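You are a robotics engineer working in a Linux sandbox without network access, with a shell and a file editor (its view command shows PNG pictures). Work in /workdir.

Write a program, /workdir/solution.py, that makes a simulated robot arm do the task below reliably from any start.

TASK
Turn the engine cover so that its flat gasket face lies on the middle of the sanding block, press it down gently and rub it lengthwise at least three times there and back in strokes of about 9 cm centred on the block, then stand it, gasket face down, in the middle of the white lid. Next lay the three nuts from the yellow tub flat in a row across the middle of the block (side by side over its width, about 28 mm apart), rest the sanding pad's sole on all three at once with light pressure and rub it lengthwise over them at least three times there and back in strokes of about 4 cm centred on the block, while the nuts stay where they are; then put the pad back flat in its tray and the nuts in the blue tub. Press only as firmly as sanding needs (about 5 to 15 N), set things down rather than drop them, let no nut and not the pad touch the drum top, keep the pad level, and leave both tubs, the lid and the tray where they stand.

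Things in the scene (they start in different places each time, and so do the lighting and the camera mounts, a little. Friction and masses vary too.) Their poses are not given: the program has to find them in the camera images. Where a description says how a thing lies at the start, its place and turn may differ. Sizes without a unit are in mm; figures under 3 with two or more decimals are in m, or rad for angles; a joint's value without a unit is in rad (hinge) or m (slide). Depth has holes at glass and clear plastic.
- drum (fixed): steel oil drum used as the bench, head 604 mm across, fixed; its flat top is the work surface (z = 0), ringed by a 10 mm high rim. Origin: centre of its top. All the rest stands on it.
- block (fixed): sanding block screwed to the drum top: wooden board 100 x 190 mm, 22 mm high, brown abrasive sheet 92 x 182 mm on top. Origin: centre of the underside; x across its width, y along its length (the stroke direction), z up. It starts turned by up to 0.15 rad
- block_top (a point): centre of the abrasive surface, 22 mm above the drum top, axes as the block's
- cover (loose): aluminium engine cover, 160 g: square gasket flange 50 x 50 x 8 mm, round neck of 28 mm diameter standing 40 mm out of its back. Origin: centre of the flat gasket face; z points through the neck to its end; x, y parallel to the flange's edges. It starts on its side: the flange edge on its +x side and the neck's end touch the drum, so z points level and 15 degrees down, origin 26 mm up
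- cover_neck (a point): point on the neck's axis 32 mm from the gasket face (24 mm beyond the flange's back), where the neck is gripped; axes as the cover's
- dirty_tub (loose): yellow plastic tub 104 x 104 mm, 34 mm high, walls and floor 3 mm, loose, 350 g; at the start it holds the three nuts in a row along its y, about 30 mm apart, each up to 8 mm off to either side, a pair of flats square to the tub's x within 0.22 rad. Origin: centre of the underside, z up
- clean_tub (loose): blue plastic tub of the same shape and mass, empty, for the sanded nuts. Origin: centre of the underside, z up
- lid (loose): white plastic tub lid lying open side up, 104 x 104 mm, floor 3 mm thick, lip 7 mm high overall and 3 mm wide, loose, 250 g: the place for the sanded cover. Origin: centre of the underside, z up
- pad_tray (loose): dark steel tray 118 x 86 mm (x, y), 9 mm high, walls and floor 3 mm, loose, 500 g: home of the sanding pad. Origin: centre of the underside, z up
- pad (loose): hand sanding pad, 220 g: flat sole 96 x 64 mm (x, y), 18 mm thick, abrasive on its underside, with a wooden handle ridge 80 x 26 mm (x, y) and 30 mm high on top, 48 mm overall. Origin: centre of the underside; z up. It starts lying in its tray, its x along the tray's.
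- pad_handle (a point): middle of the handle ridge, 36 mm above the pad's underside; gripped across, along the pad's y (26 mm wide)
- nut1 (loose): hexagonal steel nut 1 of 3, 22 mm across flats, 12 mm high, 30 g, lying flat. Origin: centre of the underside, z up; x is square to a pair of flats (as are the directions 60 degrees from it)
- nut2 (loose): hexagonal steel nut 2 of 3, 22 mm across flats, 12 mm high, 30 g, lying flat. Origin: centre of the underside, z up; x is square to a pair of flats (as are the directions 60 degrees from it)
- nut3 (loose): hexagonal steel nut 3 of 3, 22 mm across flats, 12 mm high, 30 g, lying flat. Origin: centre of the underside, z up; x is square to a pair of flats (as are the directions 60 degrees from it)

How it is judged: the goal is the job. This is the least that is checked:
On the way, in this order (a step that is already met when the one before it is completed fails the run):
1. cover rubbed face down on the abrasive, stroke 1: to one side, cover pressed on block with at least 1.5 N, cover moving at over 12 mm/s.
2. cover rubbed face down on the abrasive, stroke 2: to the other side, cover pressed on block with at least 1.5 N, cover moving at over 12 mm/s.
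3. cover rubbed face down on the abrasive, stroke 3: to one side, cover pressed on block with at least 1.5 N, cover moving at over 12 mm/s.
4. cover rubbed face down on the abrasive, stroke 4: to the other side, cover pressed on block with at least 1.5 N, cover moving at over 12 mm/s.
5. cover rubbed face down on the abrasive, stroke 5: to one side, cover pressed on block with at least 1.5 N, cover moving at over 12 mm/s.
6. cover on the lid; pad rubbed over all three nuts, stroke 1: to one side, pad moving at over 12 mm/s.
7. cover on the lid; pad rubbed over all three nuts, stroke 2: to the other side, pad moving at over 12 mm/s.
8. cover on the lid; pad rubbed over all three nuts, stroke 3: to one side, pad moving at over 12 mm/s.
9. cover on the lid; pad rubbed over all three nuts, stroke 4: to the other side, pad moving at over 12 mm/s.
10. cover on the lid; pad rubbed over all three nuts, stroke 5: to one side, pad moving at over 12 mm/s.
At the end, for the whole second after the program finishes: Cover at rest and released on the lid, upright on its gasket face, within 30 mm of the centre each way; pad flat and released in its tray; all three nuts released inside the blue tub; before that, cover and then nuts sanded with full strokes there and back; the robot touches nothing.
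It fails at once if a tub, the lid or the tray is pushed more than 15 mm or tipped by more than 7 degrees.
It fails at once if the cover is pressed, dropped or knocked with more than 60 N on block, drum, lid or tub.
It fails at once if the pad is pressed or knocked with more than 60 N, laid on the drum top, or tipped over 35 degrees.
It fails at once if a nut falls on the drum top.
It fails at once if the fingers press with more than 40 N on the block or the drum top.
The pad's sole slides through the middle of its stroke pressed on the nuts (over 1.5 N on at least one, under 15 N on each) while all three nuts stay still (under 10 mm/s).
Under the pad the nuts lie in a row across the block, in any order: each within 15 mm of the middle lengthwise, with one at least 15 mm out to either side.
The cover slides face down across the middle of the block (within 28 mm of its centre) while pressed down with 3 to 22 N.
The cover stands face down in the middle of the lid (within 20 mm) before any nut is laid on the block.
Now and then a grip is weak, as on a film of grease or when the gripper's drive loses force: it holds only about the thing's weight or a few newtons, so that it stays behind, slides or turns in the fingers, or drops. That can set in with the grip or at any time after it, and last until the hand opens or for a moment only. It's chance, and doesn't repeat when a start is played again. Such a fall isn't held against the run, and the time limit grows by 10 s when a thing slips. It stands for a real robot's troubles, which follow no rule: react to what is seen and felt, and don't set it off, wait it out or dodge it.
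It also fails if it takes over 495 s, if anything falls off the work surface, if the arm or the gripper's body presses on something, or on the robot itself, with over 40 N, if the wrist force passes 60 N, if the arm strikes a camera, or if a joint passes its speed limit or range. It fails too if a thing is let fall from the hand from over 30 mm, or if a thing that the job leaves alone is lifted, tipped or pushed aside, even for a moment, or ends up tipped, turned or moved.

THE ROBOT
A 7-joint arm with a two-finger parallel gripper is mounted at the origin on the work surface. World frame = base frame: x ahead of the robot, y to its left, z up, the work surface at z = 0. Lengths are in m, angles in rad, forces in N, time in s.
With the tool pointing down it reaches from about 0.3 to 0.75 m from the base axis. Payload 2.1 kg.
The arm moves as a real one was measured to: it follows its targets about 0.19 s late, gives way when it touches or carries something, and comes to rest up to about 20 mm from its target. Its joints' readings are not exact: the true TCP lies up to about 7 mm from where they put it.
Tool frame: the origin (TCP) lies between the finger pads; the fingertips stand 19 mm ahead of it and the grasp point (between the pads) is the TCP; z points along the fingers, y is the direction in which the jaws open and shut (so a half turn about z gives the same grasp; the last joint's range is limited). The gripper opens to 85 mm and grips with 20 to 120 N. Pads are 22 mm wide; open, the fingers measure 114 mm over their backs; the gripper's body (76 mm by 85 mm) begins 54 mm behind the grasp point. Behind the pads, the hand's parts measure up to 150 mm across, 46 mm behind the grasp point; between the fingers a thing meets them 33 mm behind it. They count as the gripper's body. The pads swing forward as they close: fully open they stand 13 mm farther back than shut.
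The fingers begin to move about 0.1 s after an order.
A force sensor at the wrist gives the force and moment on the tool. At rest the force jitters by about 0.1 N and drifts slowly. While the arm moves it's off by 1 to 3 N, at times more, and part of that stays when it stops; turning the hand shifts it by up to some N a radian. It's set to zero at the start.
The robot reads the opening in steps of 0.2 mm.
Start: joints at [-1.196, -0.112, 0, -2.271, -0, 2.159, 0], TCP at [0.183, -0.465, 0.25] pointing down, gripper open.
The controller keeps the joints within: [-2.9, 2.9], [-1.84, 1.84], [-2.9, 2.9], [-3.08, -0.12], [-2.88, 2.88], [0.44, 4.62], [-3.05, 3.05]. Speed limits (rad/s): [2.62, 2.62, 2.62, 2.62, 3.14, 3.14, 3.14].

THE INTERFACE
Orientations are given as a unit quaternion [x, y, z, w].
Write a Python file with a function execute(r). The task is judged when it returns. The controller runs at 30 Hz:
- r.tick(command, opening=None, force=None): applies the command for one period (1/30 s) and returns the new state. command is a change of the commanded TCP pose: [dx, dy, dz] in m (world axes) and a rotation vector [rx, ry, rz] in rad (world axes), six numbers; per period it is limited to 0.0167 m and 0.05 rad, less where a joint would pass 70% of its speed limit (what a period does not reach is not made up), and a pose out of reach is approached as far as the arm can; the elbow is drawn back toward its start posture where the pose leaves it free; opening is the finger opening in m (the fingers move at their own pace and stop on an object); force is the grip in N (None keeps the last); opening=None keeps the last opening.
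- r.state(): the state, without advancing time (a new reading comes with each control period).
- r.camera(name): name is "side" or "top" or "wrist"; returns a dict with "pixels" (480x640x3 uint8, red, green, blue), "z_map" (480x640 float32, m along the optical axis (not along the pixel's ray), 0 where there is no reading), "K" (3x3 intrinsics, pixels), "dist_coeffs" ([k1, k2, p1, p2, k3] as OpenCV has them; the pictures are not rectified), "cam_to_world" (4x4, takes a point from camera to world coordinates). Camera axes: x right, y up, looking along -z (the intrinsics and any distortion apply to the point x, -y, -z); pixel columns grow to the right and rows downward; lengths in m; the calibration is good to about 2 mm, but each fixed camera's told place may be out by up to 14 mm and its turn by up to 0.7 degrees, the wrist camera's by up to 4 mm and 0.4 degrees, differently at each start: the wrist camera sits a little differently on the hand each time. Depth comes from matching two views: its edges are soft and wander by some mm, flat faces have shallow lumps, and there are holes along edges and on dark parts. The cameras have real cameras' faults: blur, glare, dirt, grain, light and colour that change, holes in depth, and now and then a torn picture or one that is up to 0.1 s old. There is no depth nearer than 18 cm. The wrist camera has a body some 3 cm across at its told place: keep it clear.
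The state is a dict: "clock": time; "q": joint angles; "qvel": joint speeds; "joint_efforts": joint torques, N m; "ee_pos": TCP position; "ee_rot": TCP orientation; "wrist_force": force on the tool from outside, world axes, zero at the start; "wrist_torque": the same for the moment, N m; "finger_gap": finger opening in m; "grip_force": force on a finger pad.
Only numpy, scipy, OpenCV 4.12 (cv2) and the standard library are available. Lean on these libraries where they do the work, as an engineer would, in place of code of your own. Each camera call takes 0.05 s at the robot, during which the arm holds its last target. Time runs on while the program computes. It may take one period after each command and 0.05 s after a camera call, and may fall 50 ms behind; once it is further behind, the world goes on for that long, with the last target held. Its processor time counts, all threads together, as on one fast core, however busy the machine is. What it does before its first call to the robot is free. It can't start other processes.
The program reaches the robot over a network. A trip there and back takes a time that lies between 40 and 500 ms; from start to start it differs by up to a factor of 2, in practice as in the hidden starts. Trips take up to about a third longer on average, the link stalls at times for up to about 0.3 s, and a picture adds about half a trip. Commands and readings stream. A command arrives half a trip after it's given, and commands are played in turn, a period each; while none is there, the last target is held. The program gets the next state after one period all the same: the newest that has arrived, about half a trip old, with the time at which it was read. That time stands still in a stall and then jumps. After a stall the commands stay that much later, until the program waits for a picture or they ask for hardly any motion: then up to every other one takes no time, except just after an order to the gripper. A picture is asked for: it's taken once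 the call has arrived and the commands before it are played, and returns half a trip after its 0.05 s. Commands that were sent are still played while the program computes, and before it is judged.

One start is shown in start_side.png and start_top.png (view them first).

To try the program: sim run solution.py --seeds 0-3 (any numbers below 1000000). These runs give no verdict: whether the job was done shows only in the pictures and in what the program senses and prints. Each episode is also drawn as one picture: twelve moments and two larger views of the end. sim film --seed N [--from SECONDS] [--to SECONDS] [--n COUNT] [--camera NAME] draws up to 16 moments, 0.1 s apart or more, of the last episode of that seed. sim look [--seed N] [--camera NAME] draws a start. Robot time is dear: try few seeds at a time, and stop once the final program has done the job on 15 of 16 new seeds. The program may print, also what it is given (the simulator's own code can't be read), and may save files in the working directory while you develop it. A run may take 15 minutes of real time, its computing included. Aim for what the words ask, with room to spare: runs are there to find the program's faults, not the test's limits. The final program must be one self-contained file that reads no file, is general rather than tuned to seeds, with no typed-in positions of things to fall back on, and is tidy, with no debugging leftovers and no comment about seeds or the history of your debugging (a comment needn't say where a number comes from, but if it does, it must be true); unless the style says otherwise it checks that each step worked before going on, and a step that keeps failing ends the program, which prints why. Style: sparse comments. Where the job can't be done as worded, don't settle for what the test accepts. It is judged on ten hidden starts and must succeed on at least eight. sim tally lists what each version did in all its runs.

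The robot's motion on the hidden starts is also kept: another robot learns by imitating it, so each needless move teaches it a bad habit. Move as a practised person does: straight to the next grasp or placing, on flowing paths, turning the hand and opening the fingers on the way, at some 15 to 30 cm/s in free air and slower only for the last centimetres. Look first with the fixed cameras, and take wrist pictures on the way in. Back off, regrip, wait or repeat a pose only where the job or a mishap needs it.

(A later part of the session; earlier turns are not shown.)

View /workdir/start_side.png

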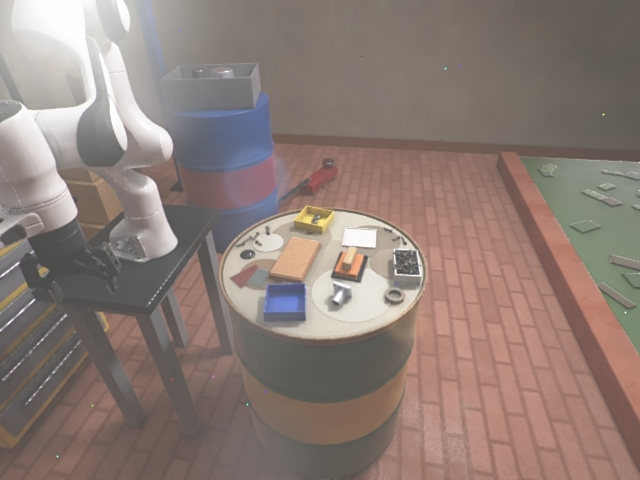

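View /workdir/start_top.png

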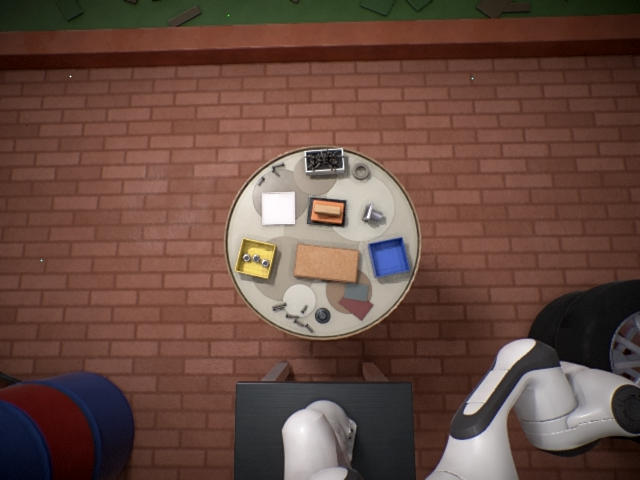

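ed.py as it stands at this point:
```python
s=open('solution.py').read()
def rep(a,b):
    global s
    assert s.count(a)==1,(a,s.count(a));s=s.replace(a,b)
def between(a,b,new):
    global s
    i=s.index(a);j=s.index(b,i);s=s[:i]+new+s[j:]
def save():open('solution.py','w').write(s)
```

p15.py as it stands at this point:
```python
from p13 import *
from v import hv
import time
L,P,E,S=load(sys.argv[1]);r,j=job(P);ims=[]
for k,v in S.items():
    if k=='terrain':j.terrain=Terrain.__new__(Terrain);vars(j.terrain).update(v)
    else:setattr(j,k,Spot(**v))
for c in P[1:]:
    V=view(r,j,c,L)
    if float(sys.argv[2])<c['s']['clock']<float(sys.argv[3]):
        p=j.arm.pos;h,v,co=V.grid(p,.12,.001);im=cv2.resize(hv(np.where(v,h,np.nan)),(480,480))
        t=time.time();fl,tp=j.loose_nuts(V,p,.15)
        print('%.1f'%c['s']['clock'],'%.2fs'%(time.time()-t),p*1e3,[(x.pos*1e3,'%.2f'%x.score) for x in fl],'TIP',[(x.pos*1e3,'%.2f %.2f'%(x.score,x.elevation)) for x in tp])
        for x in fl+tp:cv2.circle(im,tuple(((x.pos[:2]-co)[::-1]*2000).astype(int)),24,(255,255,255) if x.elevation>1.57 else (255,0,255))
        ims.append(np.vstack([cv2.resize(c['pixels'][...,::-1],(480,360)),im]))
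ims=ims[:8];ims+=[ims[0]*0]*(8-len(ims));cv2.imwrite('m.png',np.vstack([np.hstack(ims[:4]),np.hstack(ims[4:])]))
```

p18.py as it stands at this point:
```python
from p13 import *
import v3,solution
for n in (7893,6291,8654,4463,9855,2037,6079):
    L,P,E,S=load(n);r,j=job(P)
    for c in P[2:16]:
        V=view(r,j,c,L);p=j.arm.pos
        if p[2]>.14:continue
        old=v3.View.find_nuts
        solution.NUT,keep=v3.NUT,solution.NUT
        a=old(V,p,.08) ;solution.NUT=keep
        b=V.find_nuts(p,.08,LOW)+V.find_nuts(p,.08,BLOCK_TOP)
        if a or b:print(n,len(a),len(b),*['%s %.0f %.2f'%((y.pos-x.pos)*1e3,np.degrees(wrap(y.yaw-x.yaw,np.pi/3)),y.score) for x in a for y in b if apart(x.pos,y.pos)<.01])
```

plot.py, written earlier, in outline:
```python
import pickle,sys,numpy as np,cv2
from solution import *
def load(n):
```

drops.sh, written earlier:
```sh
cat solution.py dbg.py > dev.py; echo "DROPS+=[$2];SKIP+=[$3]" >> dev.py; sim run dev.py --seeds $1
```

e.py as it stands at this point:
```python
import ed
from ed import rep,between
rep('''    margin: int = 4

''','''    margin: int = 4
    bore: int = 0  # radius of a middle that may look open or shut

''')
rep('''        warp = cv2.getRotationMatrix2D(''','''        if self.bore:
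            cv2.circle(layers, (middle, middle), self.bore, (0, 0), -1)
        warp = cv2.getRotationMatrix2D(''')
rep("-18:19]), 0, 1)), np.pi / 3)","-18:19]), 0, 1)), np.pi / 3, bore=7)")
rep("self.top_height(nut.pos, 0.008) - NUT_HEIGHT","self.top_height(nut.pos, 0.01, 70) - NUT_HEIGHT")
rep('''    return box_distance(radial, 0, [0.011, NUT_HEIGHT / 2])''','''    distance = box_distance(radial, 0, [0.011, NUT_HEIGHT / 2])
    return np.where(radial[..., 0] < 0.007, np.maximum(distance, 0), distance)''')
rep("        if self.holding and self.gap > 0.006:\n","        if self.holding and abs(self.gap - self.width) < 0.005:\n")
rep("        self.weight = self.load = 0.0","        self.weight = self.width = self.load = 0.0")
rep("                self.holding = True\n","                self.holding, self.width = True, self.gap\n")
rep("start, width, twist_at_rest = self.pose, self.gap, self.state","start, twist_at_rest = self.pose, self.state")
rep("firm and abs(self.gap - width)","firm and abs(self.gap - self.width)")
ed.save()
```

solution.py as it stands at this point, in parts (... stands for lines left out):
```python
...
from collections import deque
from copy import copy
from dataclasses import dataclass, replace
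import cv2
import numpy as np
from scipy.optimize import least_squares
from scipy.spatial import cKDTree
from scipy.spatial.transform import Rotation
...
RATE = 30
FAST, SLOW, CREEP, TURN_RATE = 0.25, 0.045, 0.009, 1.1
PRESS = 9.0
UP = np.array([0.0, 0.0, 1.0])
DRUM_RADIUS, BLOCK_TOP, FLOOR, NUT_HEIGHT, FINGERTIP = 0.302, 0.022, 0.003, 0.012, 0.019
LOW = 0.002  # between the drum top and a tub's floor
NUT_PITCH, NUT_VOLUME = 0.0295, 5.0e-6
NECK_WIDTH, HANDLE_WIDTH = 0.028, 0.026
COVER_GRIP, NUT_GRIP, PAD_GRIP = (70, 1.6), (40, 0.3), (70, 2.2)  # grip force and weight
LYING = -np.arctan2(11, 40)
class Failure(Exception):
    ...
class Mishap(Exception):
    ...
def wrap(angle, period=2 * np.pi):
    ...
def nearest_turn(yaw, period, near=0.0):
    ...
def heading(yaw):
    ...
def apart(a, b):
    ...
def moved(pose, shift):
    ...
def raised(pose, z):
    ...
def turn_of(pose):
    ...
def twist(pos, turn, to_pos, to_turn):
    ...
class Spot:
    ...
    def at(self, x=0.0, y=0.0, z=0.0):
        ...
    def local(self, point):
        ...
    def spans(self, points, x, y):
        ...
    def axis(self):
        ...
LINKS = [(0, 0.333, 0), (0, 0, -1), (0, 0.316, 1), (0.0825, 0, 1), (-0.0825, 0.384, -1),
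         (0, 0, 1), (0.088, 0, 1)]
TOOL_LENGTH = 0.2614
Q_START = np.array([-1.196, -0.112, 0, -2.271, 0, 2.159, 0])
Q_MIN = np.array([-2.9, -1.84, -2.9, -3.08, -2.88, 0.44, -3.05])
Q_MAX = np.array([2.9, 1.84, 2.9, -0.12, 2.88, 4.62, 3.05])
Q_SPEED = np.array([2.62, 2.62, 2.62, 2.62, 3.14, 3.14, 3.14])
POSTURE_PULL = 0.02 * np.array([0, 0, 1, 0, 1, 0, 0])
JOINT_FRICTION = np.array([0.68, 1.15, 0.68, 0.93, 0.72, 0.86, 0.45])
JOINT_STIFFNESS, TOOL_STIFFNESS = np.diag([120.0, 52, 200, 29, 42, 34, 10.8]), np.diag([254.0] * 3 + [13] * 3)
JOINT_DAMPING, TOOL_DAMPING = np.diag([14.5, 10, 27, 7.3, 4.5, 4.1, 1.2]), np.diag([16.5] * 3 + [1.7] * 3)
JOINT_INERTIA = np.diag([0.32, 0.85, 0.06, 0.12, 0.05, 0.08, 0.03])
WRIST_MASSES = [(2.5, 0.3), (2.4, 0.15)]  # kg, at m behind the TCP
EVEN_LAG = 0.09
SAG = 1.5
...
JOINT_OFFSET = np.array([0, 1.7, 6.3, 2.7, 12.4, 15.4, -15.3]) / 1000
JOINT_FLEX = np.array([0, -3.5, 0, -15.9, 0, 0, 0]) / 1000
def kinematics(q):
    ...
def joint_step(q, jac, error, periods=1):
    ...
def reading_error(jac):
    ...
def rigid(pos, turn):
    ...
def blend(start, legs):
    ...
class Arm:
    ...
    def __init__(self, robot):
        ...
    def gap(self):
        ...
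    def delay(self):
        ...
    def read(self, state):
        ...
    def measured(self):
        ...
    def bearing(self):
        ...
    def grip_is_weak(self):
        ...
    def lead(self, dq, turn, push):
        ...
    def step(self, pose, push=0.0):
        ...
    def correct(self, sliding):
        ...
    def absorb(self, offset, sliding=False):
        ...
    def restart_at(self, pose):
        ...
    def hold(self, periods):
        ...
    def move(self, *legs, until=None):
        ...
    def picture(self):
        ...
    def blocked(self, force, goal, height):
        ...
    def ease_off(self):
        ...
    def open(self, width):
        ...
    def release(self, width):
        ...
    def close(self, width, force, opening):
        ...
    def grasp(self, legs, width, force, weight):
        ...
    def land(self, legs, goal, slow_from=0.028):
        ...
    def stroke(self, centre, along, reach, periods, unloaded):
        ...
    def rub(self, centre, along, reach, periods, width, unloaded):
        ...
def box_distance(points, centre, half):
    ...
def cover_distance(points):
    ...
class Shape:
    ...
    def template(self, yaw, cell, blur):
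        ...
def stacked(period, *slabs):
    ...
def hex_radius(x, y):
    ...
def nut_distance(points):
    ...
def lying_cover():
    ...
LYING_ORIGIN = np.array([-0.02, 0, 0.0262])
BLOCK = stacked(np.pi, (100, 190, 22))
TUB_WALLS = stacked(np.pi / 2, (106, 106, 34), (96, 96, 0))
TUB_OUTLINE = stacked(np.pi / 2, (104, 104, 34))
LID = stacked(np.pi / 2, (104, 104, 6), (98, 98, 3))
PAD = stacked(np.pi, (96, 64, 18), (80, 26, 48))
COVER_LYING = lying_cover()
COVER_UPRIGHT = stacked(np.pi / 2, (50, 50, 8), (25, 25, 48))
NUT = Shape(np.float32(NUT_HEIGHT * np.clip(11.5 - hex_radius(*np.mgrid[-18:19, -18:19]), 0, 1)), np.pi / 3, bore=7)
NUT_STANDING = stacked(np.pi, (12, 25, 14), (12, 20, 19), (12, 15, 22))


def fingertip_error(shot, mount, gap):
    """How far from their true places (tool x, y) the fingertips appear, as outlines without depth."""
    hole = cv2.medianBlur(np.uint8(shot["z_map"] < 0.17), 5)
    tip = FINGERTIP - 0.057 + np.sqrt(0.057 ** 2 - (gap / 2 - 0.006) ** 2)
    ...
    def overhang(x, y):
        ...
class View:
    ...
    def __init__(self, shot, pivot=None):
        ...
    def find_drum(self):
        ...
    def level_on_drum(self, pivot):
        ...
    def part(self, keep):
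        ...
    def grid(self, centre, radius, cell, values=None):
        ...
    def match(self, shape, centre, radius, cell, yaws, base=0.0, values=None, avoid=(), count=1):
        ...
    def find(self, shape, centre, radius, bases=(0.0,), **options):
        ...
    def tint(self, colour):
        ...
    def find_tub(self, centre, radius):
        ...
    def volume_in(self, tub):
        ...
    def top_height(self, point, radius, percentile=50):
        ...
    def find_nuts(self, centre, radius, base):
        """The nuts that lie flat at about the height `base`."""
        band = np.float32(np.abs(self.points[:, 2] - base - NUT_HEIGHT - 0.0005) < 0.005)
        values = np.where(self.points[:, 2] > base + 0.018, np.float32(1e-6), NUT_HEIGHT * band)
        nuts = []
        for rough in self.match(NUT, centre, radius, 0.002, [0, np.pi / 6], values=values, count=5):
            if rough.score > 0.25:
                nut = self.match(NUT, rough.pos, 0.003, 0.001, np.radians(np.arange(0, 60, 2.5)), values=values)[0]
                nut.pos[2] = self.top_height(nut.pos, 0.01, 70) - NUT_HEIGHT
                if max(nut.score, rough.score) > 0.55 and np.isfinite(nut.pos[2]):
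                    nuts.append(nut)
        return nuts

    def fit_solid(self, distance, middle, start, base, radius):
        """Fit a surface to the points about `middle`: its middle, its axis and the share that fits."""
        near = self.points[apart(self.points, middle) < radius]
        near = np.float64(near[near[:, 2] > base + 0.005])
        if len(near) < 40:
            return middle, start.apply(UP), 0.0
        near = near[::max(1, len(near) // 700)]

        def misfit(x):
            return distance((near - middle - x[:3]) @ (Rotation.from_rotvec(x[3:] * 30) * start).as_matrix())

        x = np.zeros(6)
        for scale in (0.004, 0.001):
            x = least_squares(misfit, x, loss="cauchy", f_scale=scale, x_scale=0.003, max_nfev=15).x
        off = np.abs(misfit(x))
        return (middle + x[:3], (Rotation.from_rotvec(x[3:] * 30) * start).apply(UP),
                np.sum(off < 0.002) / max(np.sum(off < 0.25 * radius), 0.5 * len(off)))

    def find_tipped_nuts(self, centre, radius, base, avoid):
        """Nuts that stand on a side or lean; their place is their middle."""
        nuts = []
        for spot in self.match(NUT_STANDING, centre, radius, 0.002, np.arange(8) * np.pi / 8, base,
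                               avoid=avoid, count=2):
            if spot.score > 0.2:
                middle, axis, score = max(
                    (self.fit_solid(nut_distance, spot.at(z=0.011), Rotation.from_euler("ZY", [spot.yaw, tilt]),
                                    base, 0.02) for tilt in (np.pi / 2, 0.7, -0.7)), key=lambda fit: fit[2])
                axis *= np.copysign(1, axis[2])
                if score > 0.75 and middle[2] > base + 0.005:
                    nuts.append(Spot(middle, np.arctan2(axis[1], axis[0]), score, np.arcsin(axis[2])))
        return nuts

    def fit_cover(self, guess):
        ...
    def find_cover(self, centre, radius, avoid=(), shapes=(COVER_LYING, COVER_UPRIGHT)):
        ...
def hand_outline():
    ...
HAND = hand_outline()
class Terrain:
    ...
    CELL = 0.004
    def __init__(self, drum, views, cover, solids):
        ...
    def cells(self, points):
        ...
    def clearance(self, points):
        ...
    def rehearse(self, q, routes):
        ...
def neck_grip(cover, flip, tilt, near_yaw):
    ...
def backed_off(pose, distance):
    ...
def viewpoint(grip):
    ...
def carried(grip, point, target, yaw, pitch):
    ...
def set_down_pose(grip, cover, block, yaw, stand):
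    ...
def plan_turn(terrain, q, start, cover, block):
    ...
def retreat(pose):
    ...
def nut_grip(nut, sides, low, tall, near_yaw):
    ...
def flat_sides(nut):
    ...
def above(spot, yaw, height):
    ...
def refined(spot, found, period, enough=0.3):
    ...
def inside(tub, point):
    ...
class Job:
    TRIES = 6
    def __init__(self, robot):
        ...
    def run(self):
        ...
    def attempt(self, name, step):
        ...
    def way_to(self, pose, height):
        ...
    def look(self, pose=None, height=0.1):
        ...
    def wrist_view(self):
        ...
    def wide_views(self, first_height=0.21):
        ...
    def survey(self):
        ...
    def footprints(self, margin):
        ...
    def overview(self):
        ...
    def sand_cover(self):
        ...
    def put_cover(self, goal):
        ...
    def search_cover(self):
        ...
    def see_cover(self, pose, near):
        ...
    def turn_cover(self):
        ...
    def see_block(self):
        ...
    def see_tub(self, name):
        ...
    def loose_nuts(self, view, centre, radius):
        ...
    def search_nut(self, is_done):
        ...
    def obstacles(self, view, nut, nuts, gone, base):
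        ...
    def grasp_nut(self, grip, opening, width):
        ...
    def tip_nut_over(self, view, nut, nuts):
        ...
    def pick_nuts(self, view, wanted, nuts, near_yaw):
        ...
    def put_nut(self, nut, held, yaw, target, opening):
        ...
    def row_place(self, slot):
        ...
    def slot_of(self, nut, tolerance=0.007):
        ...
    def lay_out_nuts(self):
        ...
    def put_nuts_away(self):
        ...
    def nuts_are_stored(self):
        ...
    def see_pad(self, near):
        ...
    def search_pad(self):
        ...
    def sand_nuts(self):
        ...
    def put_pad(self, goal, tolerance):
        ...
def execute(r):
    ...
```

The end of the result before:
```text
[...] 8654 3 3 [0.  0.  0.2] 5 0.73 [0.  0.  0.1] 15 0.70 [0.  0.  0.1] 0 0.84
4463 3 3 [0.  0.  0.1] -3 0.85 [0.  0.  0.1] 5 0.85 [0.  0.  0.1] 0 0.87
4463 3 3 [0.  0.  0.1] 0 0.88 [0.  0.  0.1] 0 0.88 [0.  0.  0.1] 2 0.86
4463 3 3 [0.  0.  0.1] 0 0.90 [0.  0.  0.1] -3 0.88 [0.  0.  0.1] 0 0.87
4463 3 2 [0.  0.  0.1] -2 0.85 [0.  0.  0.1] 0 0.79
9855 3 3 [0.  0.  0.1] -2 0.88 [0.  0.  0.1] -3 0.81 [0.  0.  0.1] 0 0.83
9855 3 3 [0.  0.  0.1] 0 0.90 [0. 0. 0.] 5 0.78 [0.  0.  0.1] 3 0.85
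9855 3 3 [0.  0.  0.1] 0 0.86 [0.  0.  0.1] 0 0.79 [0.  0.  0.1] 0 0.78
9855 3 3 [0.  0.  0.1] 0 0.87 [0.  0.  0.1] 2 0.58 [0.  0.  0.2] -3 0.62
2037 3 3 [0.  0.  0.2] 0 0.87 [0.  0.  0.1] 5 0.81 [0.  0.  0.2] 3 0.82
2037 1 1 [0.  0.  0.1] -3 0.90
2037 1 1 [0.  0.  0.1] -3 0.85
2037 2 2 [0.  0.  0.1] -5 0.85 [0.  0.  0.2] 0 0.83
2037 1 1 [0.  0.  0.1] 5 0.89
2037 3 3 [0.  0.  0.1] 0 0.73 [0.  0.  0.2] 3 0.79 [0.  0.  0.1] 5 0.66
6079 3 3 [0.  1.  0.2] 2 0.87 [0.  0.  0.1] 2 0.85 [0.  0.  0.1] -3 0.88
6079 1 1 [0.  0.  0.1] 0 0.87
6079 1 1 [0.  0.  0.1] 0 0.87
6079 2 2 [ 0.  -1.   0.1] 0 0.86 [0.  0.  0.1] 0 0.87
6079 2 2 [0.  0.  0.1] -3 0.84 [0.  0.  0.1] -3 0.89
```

```bash
cd /workdir && cat > e.py <<'EOF'
import ed
from ed import rep,between
rep('''    bore: int = 0  # radius of a middle that may look open or shut
''','')
rep('''        if self.bore:
            cv2.circle(layers, (middle, middle), self.bore, (0, 0), -1)
''','')
rep(", np.pi / 3, bore=7)\n",", np.pi / 3)\nNUT_BORE_UP = Shape(NUT.heights * np.float32(np.clip(np.hypot(*np.mgrid[-18:19, -18:19]) - 5.5, 0, 1)), np.pi / 3)\n")
between("        nuts = []\n        for rough in self.match(NUT","    def fit_solid",'''        nuts = []
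        for shape in (NUT, NUT_BORE_UP):
            for rough in self.match(shape, centre, radius, 0.002, [0, np.pi / 6], values=values, count=4,
                                    avoid=[(nut.pos, 0.019) for nut in nuts]):
                if rough.score > 0.25:
                    nut = self.match(shape, rough.pos, 0.003, 0.001, np.radians(np.arange(0, 60, 2.5)),
                                     values=values)[0]
                    nut.pos[2] = self.top_height(nut.pos, 0.01, 70) - NUT_HEIGHT
                    if max(nut.score, rough.score) > 0.55 and np.isfinite(nut.pos[2]):
                        nuts.append(nut)
        return nuts

''')
ed.save()
EOF
python3 e.py; python3 p15.py 6079 20 50; python3 p15.py 2037 20 60;python3 p18.py | awk '$2!=$3'; python3 -c "
from plot import *
print(load(2037)[3]['cover'],load(2037)[3]['pad'],load(2037)[3]['lid'])"
```

```text
23.2 0.26s [460.7  -5.4 127.6] [(array([407.7,  -1.4,  21.7]), '0.87')] TIP []
26.0 0.26s [496.  227.6 110.5] [(array([489. , 176.6,   2. ]), '0.87'), (array([473. , 141.6,  -1. ]), '0.59')] TIP []
34.5 0.28s [460.2  -2.9 128.1] [(array([437.2,  -3.9,  21.7]), '0.88'), (array([407.2,  -1.9,  21.7]), '0.87')] TIP []
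37.4 0.24s [495.4 227.7 110.6] [] TIP []
40.0 0.28s [477.9  30.9 141.4] [(array([437.9,  -4.1,  21.5]), '0.87'), (array([406.9,  -2.1,  21.2]), '0.88')] TIP []
41.9 0.30s [489.8 113.4 212.4] [(array([436.8,  -4.6,  21.2]), '0.85'), (array([407.8,  -2.6,  21.5]), '0.83')] TIP []
44.3 0.27s [488.6 -82.6 211. ] [(array([435.6,  -4.6,  21.6]), '0.86'), (array([406.6,  -1.6,  21.9]), '0.84')] TIP []
46.9 0.15s [687.9 116.9 209.5] [] TIP []
49.1 0.12s [687.5 -83.8 210.7] [] TIP []
24.5 0.21s [456.7  -9.9 127.6] [(array([406.7,  -3.9,  20.6]), '0.87'), (array([479.7, 139.1,  -0.8]), '0.69')] TIP []
27.4 0.16s [487.9 185.6 110.3] [(array([485.9, 178.6,   2.5]), '0.86')] TIP []
35.7 0.21s [456.3  -9.  127.9] [(array([433.3, -10. ,  20.7]), '0.86'), (array([405.3,  -4. ,  20.8]), '0.84'), (array([479.3, 139. ,  -0.7]), '0.67')] TIP []
38.5 0.25s [487.4 187.2 110.4] [] TIP [(array([481.4, 137.1,  13.2]), '0.91 0.00')]
41.3 0.30s [478.6  17.3 141.1] [(array([433.6,  -8.7,  21. ]), '0.84'), (array([405.6,  -3.7,  21.1]), '0.85'), (array([479.6, 139.3,  -0.5]), '0.66')] TIP []
43.4 0.48s [495.3 140.2 104.2] [(array([478.3, 140.2,  -0.5]), '0.88')] TIP [(array([617.9,  95.8,  20.9]), '0.87 0.60')]
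53.5 0.23s [456.3  -8.9 127.9] [(array([460.3, -12.9,  20.8]), '0.80'), (array([433.3,  -8.9,  20.6]), '0.77'), (array([406.3,  -3.9,  20.8]), '0.84')] TIP []
{'pos': array([0.64565454, 0.11626392, 0.02438858]), 'yaw': np.float64(-2.3131797823286524), 'score': np.float64(0.9709302325581395), 'elevation': np.float64(-0.26836621090590684)} {'pos': array([ 0.65012909, -0.00257568,  0.003     ]), 'yaw': np.float64(3.048818897637795), 'score': np.float32(0.9035249), 'elevation': 1.5707963267948966} {'pos': array([ 0.64212909, -0.15307568,  0.        ]), 'yaw': np.float64(0.040251572327044044), 'score': np.float32(0.80192184), 'elevation': 1.5707963267948966}
```

```bash
cd /workdir && sed -i 's/np.hypot(\*np.mgrid\[-18:19, -18:19\]) - 5.5/np.hypot(*np.mgrid[-18:19, -18:19]) - 6.5/' solution.py && sed -i 's/if max(nut.score, rough.score) > 0.55 and/if max(nut.score, rough.score) > (0.55 if shape is NUT else 0.4) and/' solution.py && python3 p15.py 6079 0 50; python3 p15.py 2037 0 60;python3 p18.py | awk '$2!=$3'
```

```text
5.2 0.18s [591.9 -65.1 300.6] [] TIP []
8.3 0.29s [491.3 229.1 110. ] [(array([497.3, 236.1,   2. ]), '0.88'), (array([495.3, 205.1,   1.9]), '0.88'), (array([489.3, 176.1,   2.3]), '0.86')] TIP []
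23.2 0.25s [460.7  -5.4 127.6] [(array([407.7,  -1.4,  21.7]), '0.87')] TIP []
26.0 0.28s [496.  227.6 110.5] [(array([489. , 176.6,   2. ]), '0.87'), (array([473. , 141.6,  -1. ]), '0.60')] TIP []
34.5 0.28s [460.2  -2.9 128.1] [(array([437.2,  -3.9,  21.7]), '0.88'), (array([407.2,  -1.9,  21.7]), '0.87')] TIP []
37.4 0.24s [495.4 227.7 110.6] [(array([472.4, 140.7,  -1. ]), '0.61')] TIP []
40.0 0.28s [477.9  30.9 141.4] [(array([437.9,  -4.1,  21.5]), '0.87'), (array([406.9,  -2.1,  21.2]), '0.88')] TIP []
41.9 0.29s [489.8 113.4 212.4] [(array([470.8, 145.4,  -1.6]), '0.40'), (array([436.8,  -4.6,  21.2]), '0.85'), (array([407.8,  -2.6,  21.5]), '0.83')] TIP []
44.3 0.18s [488.6 -82.6 211. ] [(array([435.6,  -4.6,  21.6]), '0.86'), (array([406.6,  -1.6,  21.9]), '0.84')] TIP []
46.9 0.15s [687.9 116.9 209.5] [] TIP []
49.1 0.25s [687.5 -83.8 210.7] [] TIP []
5.7 0.21s [592.5  47.4 300.8] [(array([486.5, 175.4,   2.9]), '0.77')] TIP []
8.9 0.30s [484.9 182.3 108.8] [(array([485.9, 178.3,   2.6]), '0.83'), (array([486.9, 206.3,   2.8]), '0.85'), (array([485.9, 236.3,   2.9]), '0.88')] TIP []
24.5 0.28s [456.7  -9.9 127.6] [(array([406.7,  -3.9,  20.6]), '0.87'), (array([479.7, 139.1,  -0.8]), '0.69')] TIP []
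27.4 0.23s [487.9 185.6 110.3] [(array([485.9, 178.6,   2.5]), '0.86')] TIP []
35.7 0.30s [456.3  -9.  127.9] [(array([433.3, -10. ,  20.7]), '0.86'), (array([405.3,  -4. ,  20.8]), '0.84'), (array([479.3, 139. ,  -0.7]), '0.67')] TIP []
38.5 0.32s [487.4 187.2 110.4] [] TIP [(array([481.4, 137.1,  13.2]), '0.91 0.00')]
41.3 0.29s [478.6  17.3 141.1] [(array([433.6,  -8.7,  21. ]), '0.84'), (array([405.6,  -3.7,  21.1]), '0.85'), (array([479.6, 139.3,  -0.5]), '0.66')] TIP []
43.4 0.42s [495.3 140.2 104.2] [(array([478.3, 140.2,  -0.5]), '0.88')] TIP [(array([617.9,  95.8,  20.9]), '0.87 0.60')]
53.5 0.30s [456.3  -8.9 127.9] [(array([460.3, -12.9,  20.8]), '0.80'), (array([433.3,  -8.9,  20.6]), '0.77'), (array([406.3,  -3.9,  20.8]), '0.84')] TIP []
```

```bash
cd /workdir && cat > e.py <<'EOF'
import ed
from ed import rep,between
rep('''    margin: int = 4

''','''    margin: int = 4
    bore: int = 0  # radius of a middle that is left out of the match

''')
rep('''        warp = cv2.getRotationMatrix2D(''','''        if self.bore:
            cv2.circle(layers, (middle, middle), self.bore, (0, 0), -1)
        warp = cv2.getRotationMatrix2D(''')
between("NUT_BORE_UP = ","NUT_STANDING","NUT_BORE_UP = replace(NUT, bore=7)\n")
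rep("(0.55 if shape is NUT else 0.4)","0.52")
ed.save()
EOF
python3 e.py; python3 p15.py 6079 20 45;python3 p18.py | awk '$2!=$3'
sh drops.sh 17,18,20,21 "lambda A,j:A.weight==.3 and len(j.free_slots)==2 and A.pose[2]>.08 and apart(A.pose,j.block.pos)<.11, lambda A,j:A.weight==2.2 and j.nuts_sanded and A.pose[2]>.075 and apart(A.pose,j.block.pos)<.02, lambda A,j:A.weight==.3 and j.nuts_sanded and A.pose[2]>.08 and apart(A.pose,j.blue.pos)<.10" "'sanding the cover',"
```

```text
23.2 0.18s [460.7  -5.4 127.6] [(array([407.7,  -1.4,  21.7]), '0.87')] TIP []
26.0 0.27s [496.  227.6 110.5] [(array([489. , 176.6,   2. ]), '0.87'), (array([473. , 141.6,  -1. ]), '0.74')] TIP []
34.5 0.25s [460.2  -2.9 128.1] [(array([437.2,  -3.9,  21.7]), '0.88'), (array([407.2,  -1.9,  21.7]), '0.87')] TIP []
37.4 0.24s [495.4 227.7 110.6] [(array([472.4, 140.7,  -1. ]), '0.70')] TIP []
40.0 0.30s [477.9  30.9 141.4] [(array([437.9,  -4.1,  21.5]), '0.87'), (array([406.9,  -2.1,  21.2]), '0.88'), (array([471.9, 143.9,  -0.8]), '0.63')] TIP []
41.9 0.28s [489.8 113.4 212.4] [(array([471.8, 145.4,  -1.7]), '0.42'), (array([436.8,  -4.6,  21.2]), '0.85'), (array([407.8,  -2.6,  21.5]), '0.83')] TIP []
44.3 0.24s [488.6 -82.6 211. ] [(array([435.6,  -4.6,  21.6]), '0.86'), (array([406.6,  -1.6,  21.9]), '0.84')] TIP []
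seed 17: ran (108.72 s, 4.59 s of it while the program computed)
  peaks (forces smoothed over 0.04 s; joint_speed as a share of its limit): {'wrist_N': 24.07, 'joint_speed': 0.3}
  printed:
     12.3 grasp [ 0.  -0.1  0.1][ 0. -0.] gap 20.6 F 40
     16.5 land [ 0.6 -1.  -2.6][ 0.1 -0.1] lag 23
     21.1 grasp [-1.   0.4 -0.2][-0.1 -0.3] gap 20.6 F 40
    FORCED DROP 2 [485.5 103.5  90. ]
    24 s, laying out the nuts: it slipped out of the fingers
     31.7 grasp [-0.5 -0.5  0.2][0.1 0.1] gap 20.2 F 39
     35.8 land [ 0.2 -0.9 -0.4][ 0.2 -0.1] lag 27
    50 s, laying out the nuts: the fingers closed to 0 mm
    63 s, laying out the nuts: the fingers met something on the way in
    78 s, laying out the nuts: the fingers closed to 0 mm
    92 s, laying out the nuts: the fingers closed to 2 mm
    107 s, laying out the nuts: the fingers closed to 2 mm
    Stopped laying out the nuts keeps failing: the fingers closed to 2 mm
    weak [(12.5, 15)]
    d/r_7893.pkl
seed 18: ran (130.45 s, 4.43 s of it while the program computed)
  peaks (forces smoothed over 0.04 s; joint_speed as a share of its limit): {'wrist_N': 11.63, 'joint_speed': 0.47}
  printed:
     12.1 grasp [ 0.1 -0.5  0.3][-0.1 -0.1] gap 20.6 F 40
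     15.8 land [ 0.4  0.3 -0.4][-0.1 -0.3] lag 23
     20.3 grasp [-0.  -0.7 -0.8][ 0.  -0.2] gap 20.6 F 40
    FORCED DROP 2 [489.6 110.3  90. ]
    23 s, laying out the nuts: it slipped out of the fingers
     30.7 grasp [-1.   0.6 -0.1][-0.3 -0.1] gap 20.4 F 41
     34.7 land [ 0.5 -0.6 -0. ][ 0.  -0.3] lag 23
     49.3 grasp [ 0.7 -1.8 -0.3][ 0.2 -0.6] gap 20.4 F 39
     53.0 land [ 0.3  0.6 -0.8][ 0.  -0.2] lag 24
     60.6 grasp [-2.2 -0.5 -0.1][0.1 0.3] gap 24.8 F 71
     64.1 land [-1.1 -1.2 -0.3][0.  0.1] lag 24
     70.6 stroke True ends [ 19.1 -19.8  22.2 -20.4  21.  -20.3] F [ 7.6  9.  11.4] cop [-11.5  -3.    0.5] lean 0.49
    FORCED DROP 5 [477.1   4.6  75.7]
     73.2 land [ 1.9  2.4 21.8][ 0.  -0.3] lag 22
    74 s, sanding the nuts: the pad touched down 22 mm off the expected height
     82.9 grasp [-0.  -2.2  0.2][ 0.1 -0. ] gap 20.6 F 41
    FORCED DROP 6 [537.5 -77.2 104.2]
    86 s, putting the nuts away: it slipped out of the fingers
     91.1 grasp [-0.3  0.7  0.2][-0.   0.1] gap 20.6 F 40
     96.8 land [-0.5 -0.3 -1. ][-0.1  0.2] lag 21
    100.4 grasp [0.3 0.8 0.8][0.  0.1] gap 20.9 F 39
    104.2 land [-0.2 -0.6 -1.3][ 0.  -0.1] lag 22
    119.7 grasp [ 0.2 -0.6 -0.5][ 0.1 -0.1] gap 20.6 F 41
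    126.1 land [-0.3 -0.3 -1.3][0.  0.1] lag 22
    DONE
    weak []
    d/r_7352.pkl
seed 20: ran (126.45 s, 4.42 s of it while the program computed)
  peaks (forces smoothed over 0.04 s; joint_speed as a share of its limit): {'wrist_N': 15.34, 'joint_speed': 0.48}
  printed:
     11.2 grasp [ 0.5 -0.5  0.7][-0.1 -0.1] gap 20.6 F 40
     14.6 land [ 0.3  0.9 -0.6][ 0.  -0.2] lag 18
     18.8 grasp [ 0.1 -0.4 -0.7][-0.2  0. ] gap 20.2 F 40
    FORCED DROP 2 [494.4 112.   90. ]
    21 s, laying out the nuts: it slipped out of the fingers
     28.4 grasp [-0.8  1.   0.3][ 0.2 -0. ] gap 20.6 F 40
     31.9 land [ 0.5 -0.6 -0.2][ 0.1 -0.3] lag 20
     45.2 grasp [ 0.4  0.  -0.9][ 0.2 -0.5] gap 20.7 F 39
     49.0 land [ 0.4  1.2 -0.9][-0.  -0.2] lag 19
     56.5 grasp [-0.1 -0.2  0.5][-0.  -0.3] gap 24.8 F 70
     60.2 land [-0.5 -0.9 -0.8][ 0.1 -0.1] lag 19
     66.7 stroke True ends [ 18.4 -19.8  25.3 -20.   22.3 -20.1] F [ 6.9  9.1 12.4] cop [-10.6 -12.3  -9.1] lean 0.38
    FORCED DROP 5 [528.3  10.   75.9]
     69.6 land [ 0.8  2.  24.8][-0.1 -0.4] lag 19
    70 s, sanding the nuts: the pad touched down 25 mm off the expected height
     81.5 grasp [-0.5 -1.2  0.7][-0. -0.] gap 20.4 F 41
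    FORCED DROP 6 [503.  -99.  105.2]
    84 s, putting the nuts away: it slipped out of the fingers
     89.2 grasp [0.3 0.8 0.1][-0.3  0.4] gap 20.6 F 40
     94.6 land [ 0.1 -1.8 -2.6][0.3 0.1] lag 18
     98.2 grasp [-0.3  1.1  0.4][-0.2  0.2] gap 20.9 F 39
    101.7 land [-0.6 -1.6 -0.7][0.3 0. ] lag 19
    116.3 grasp [ 0.4  1.3 -0.8][-0.2 -0.5] gap 22.6 F 39
    122.4 land [ 0.9 -0.7 -1.6][0.1 0.1] lag 18
    DONE
    weak [(89.3, 19), (117.4, 22)]
    d/r_7064.pkl
seed 21: ran (176.22 s, 7.14 s of it while the program computed)
  peaks (forces smoothed over 0.04 s; joint_speed as a share of its limit): {'wrist_N': 18.93, 'joint_speed': 0.36}
  printed:
     11.0 grasp [ 0.1  0.1 -0.1][ 0. -0.] gap 20.6 F 39
     14.9 land [ 0.4 -0.8 -1.7][ 0. -0.] lag 17
     19.2 grasp [-0.1  0.2 -0.1][-0.1 -0.3] gap 20.7 F 39
    FORCED DROP 2 [468.  100.7  90. ]
    22 s, laying out the nuts: it slipped out of the fingers
     28.6 grasp [ 0.  -0.1  0.1][-0.  0.] gap 20.2 F 39
     32.3 land [ 0.4 -1.1 -1.7][ 0.1 -0.1] lag 17
    44 s, laying out the nuts: the fingers met something on the way in
    56 s, laying out the nuts: the fingers met something on the way in
    67 s, laying out the nuts: the fingers met something on the way in
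    79 s, laying out the nuts: the fingers met something on the way in
     91.9 grasp [-1.3  0.3  1. ][ 0. -0.] gap 22.6 F 39
     95.1 land [0.6 0.5 1.1][ 0.2 -0. ] lag 17
    100.9 grasp [ 0.6 -0.7  0.6][ 0.2 -0.2] gap 20.4 F 41
    103.5 land [ 0.1 -0.4 -0.6][0.1 0. ] lag 17
    110.1 grasp [-1.5 -0.5  0.5][-0.1 -0.1] gap 24.8 F 69
    113.2 land [-1.9  0.  -0.6][-0.3  0.1] lag 17
    119.6 stroke True ends [ 19.2 -19.9  21.8 -20.9  20.1 -20.1] F [ 7.3  8.8 10.4] cop [-7.2 -1.8  0.8] lean 0.28
    FORCED DROP 6 [435.1  -2.4  76. ]
    121.8 land [ 3.   0.6 21.1][-0.  -0.2] lag 16
    122 s, sanding the nuts: the pad touched down 21 mm off the expected height
    131.0 grasp [ 0.2 -1.2  0.5][0.2 0. ] gap 20.4 F 41
    FORCED DROP 7 [ 548.9 -118.4  106.1]
    134 s, putting the nuts away: it slipped out of the fingers
    138.7 grasp [0.6 0.8 0.3][-0.   0.1] gap 20.6 F 41
    144.1 land [-0.7 -1.8 -0.4][0.3 0.4] lag 17
    147.8 grasp [0.6 2.4 0.2][-0.1  0. ] gap 20.4 F 41
    151.4 land [-0.7 -1.4 -0.4][0.1 0. ] lag 17
    165.8 grasp [-0.3  0.3 -0. ][-0.  -0.2] gap 20.6 F 40
    171.9 land [-0.8  0.3 -0.4][0.  0.1] lag 16
    DONE
    weak [(12.2, 30), (19.4, 19)]
    d/r_6079.pkl
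seed 17 drawn, picture: /workdir/pics/film_33_17.png
seed 18 drawn, picture: /workdir/pics/film_33_18.png
seed 20 drawn, picture: /workdir/pics/film_33_20.png
seed 21 drawn, picture: /workdir/pics/film_33_21.png
4 run
```

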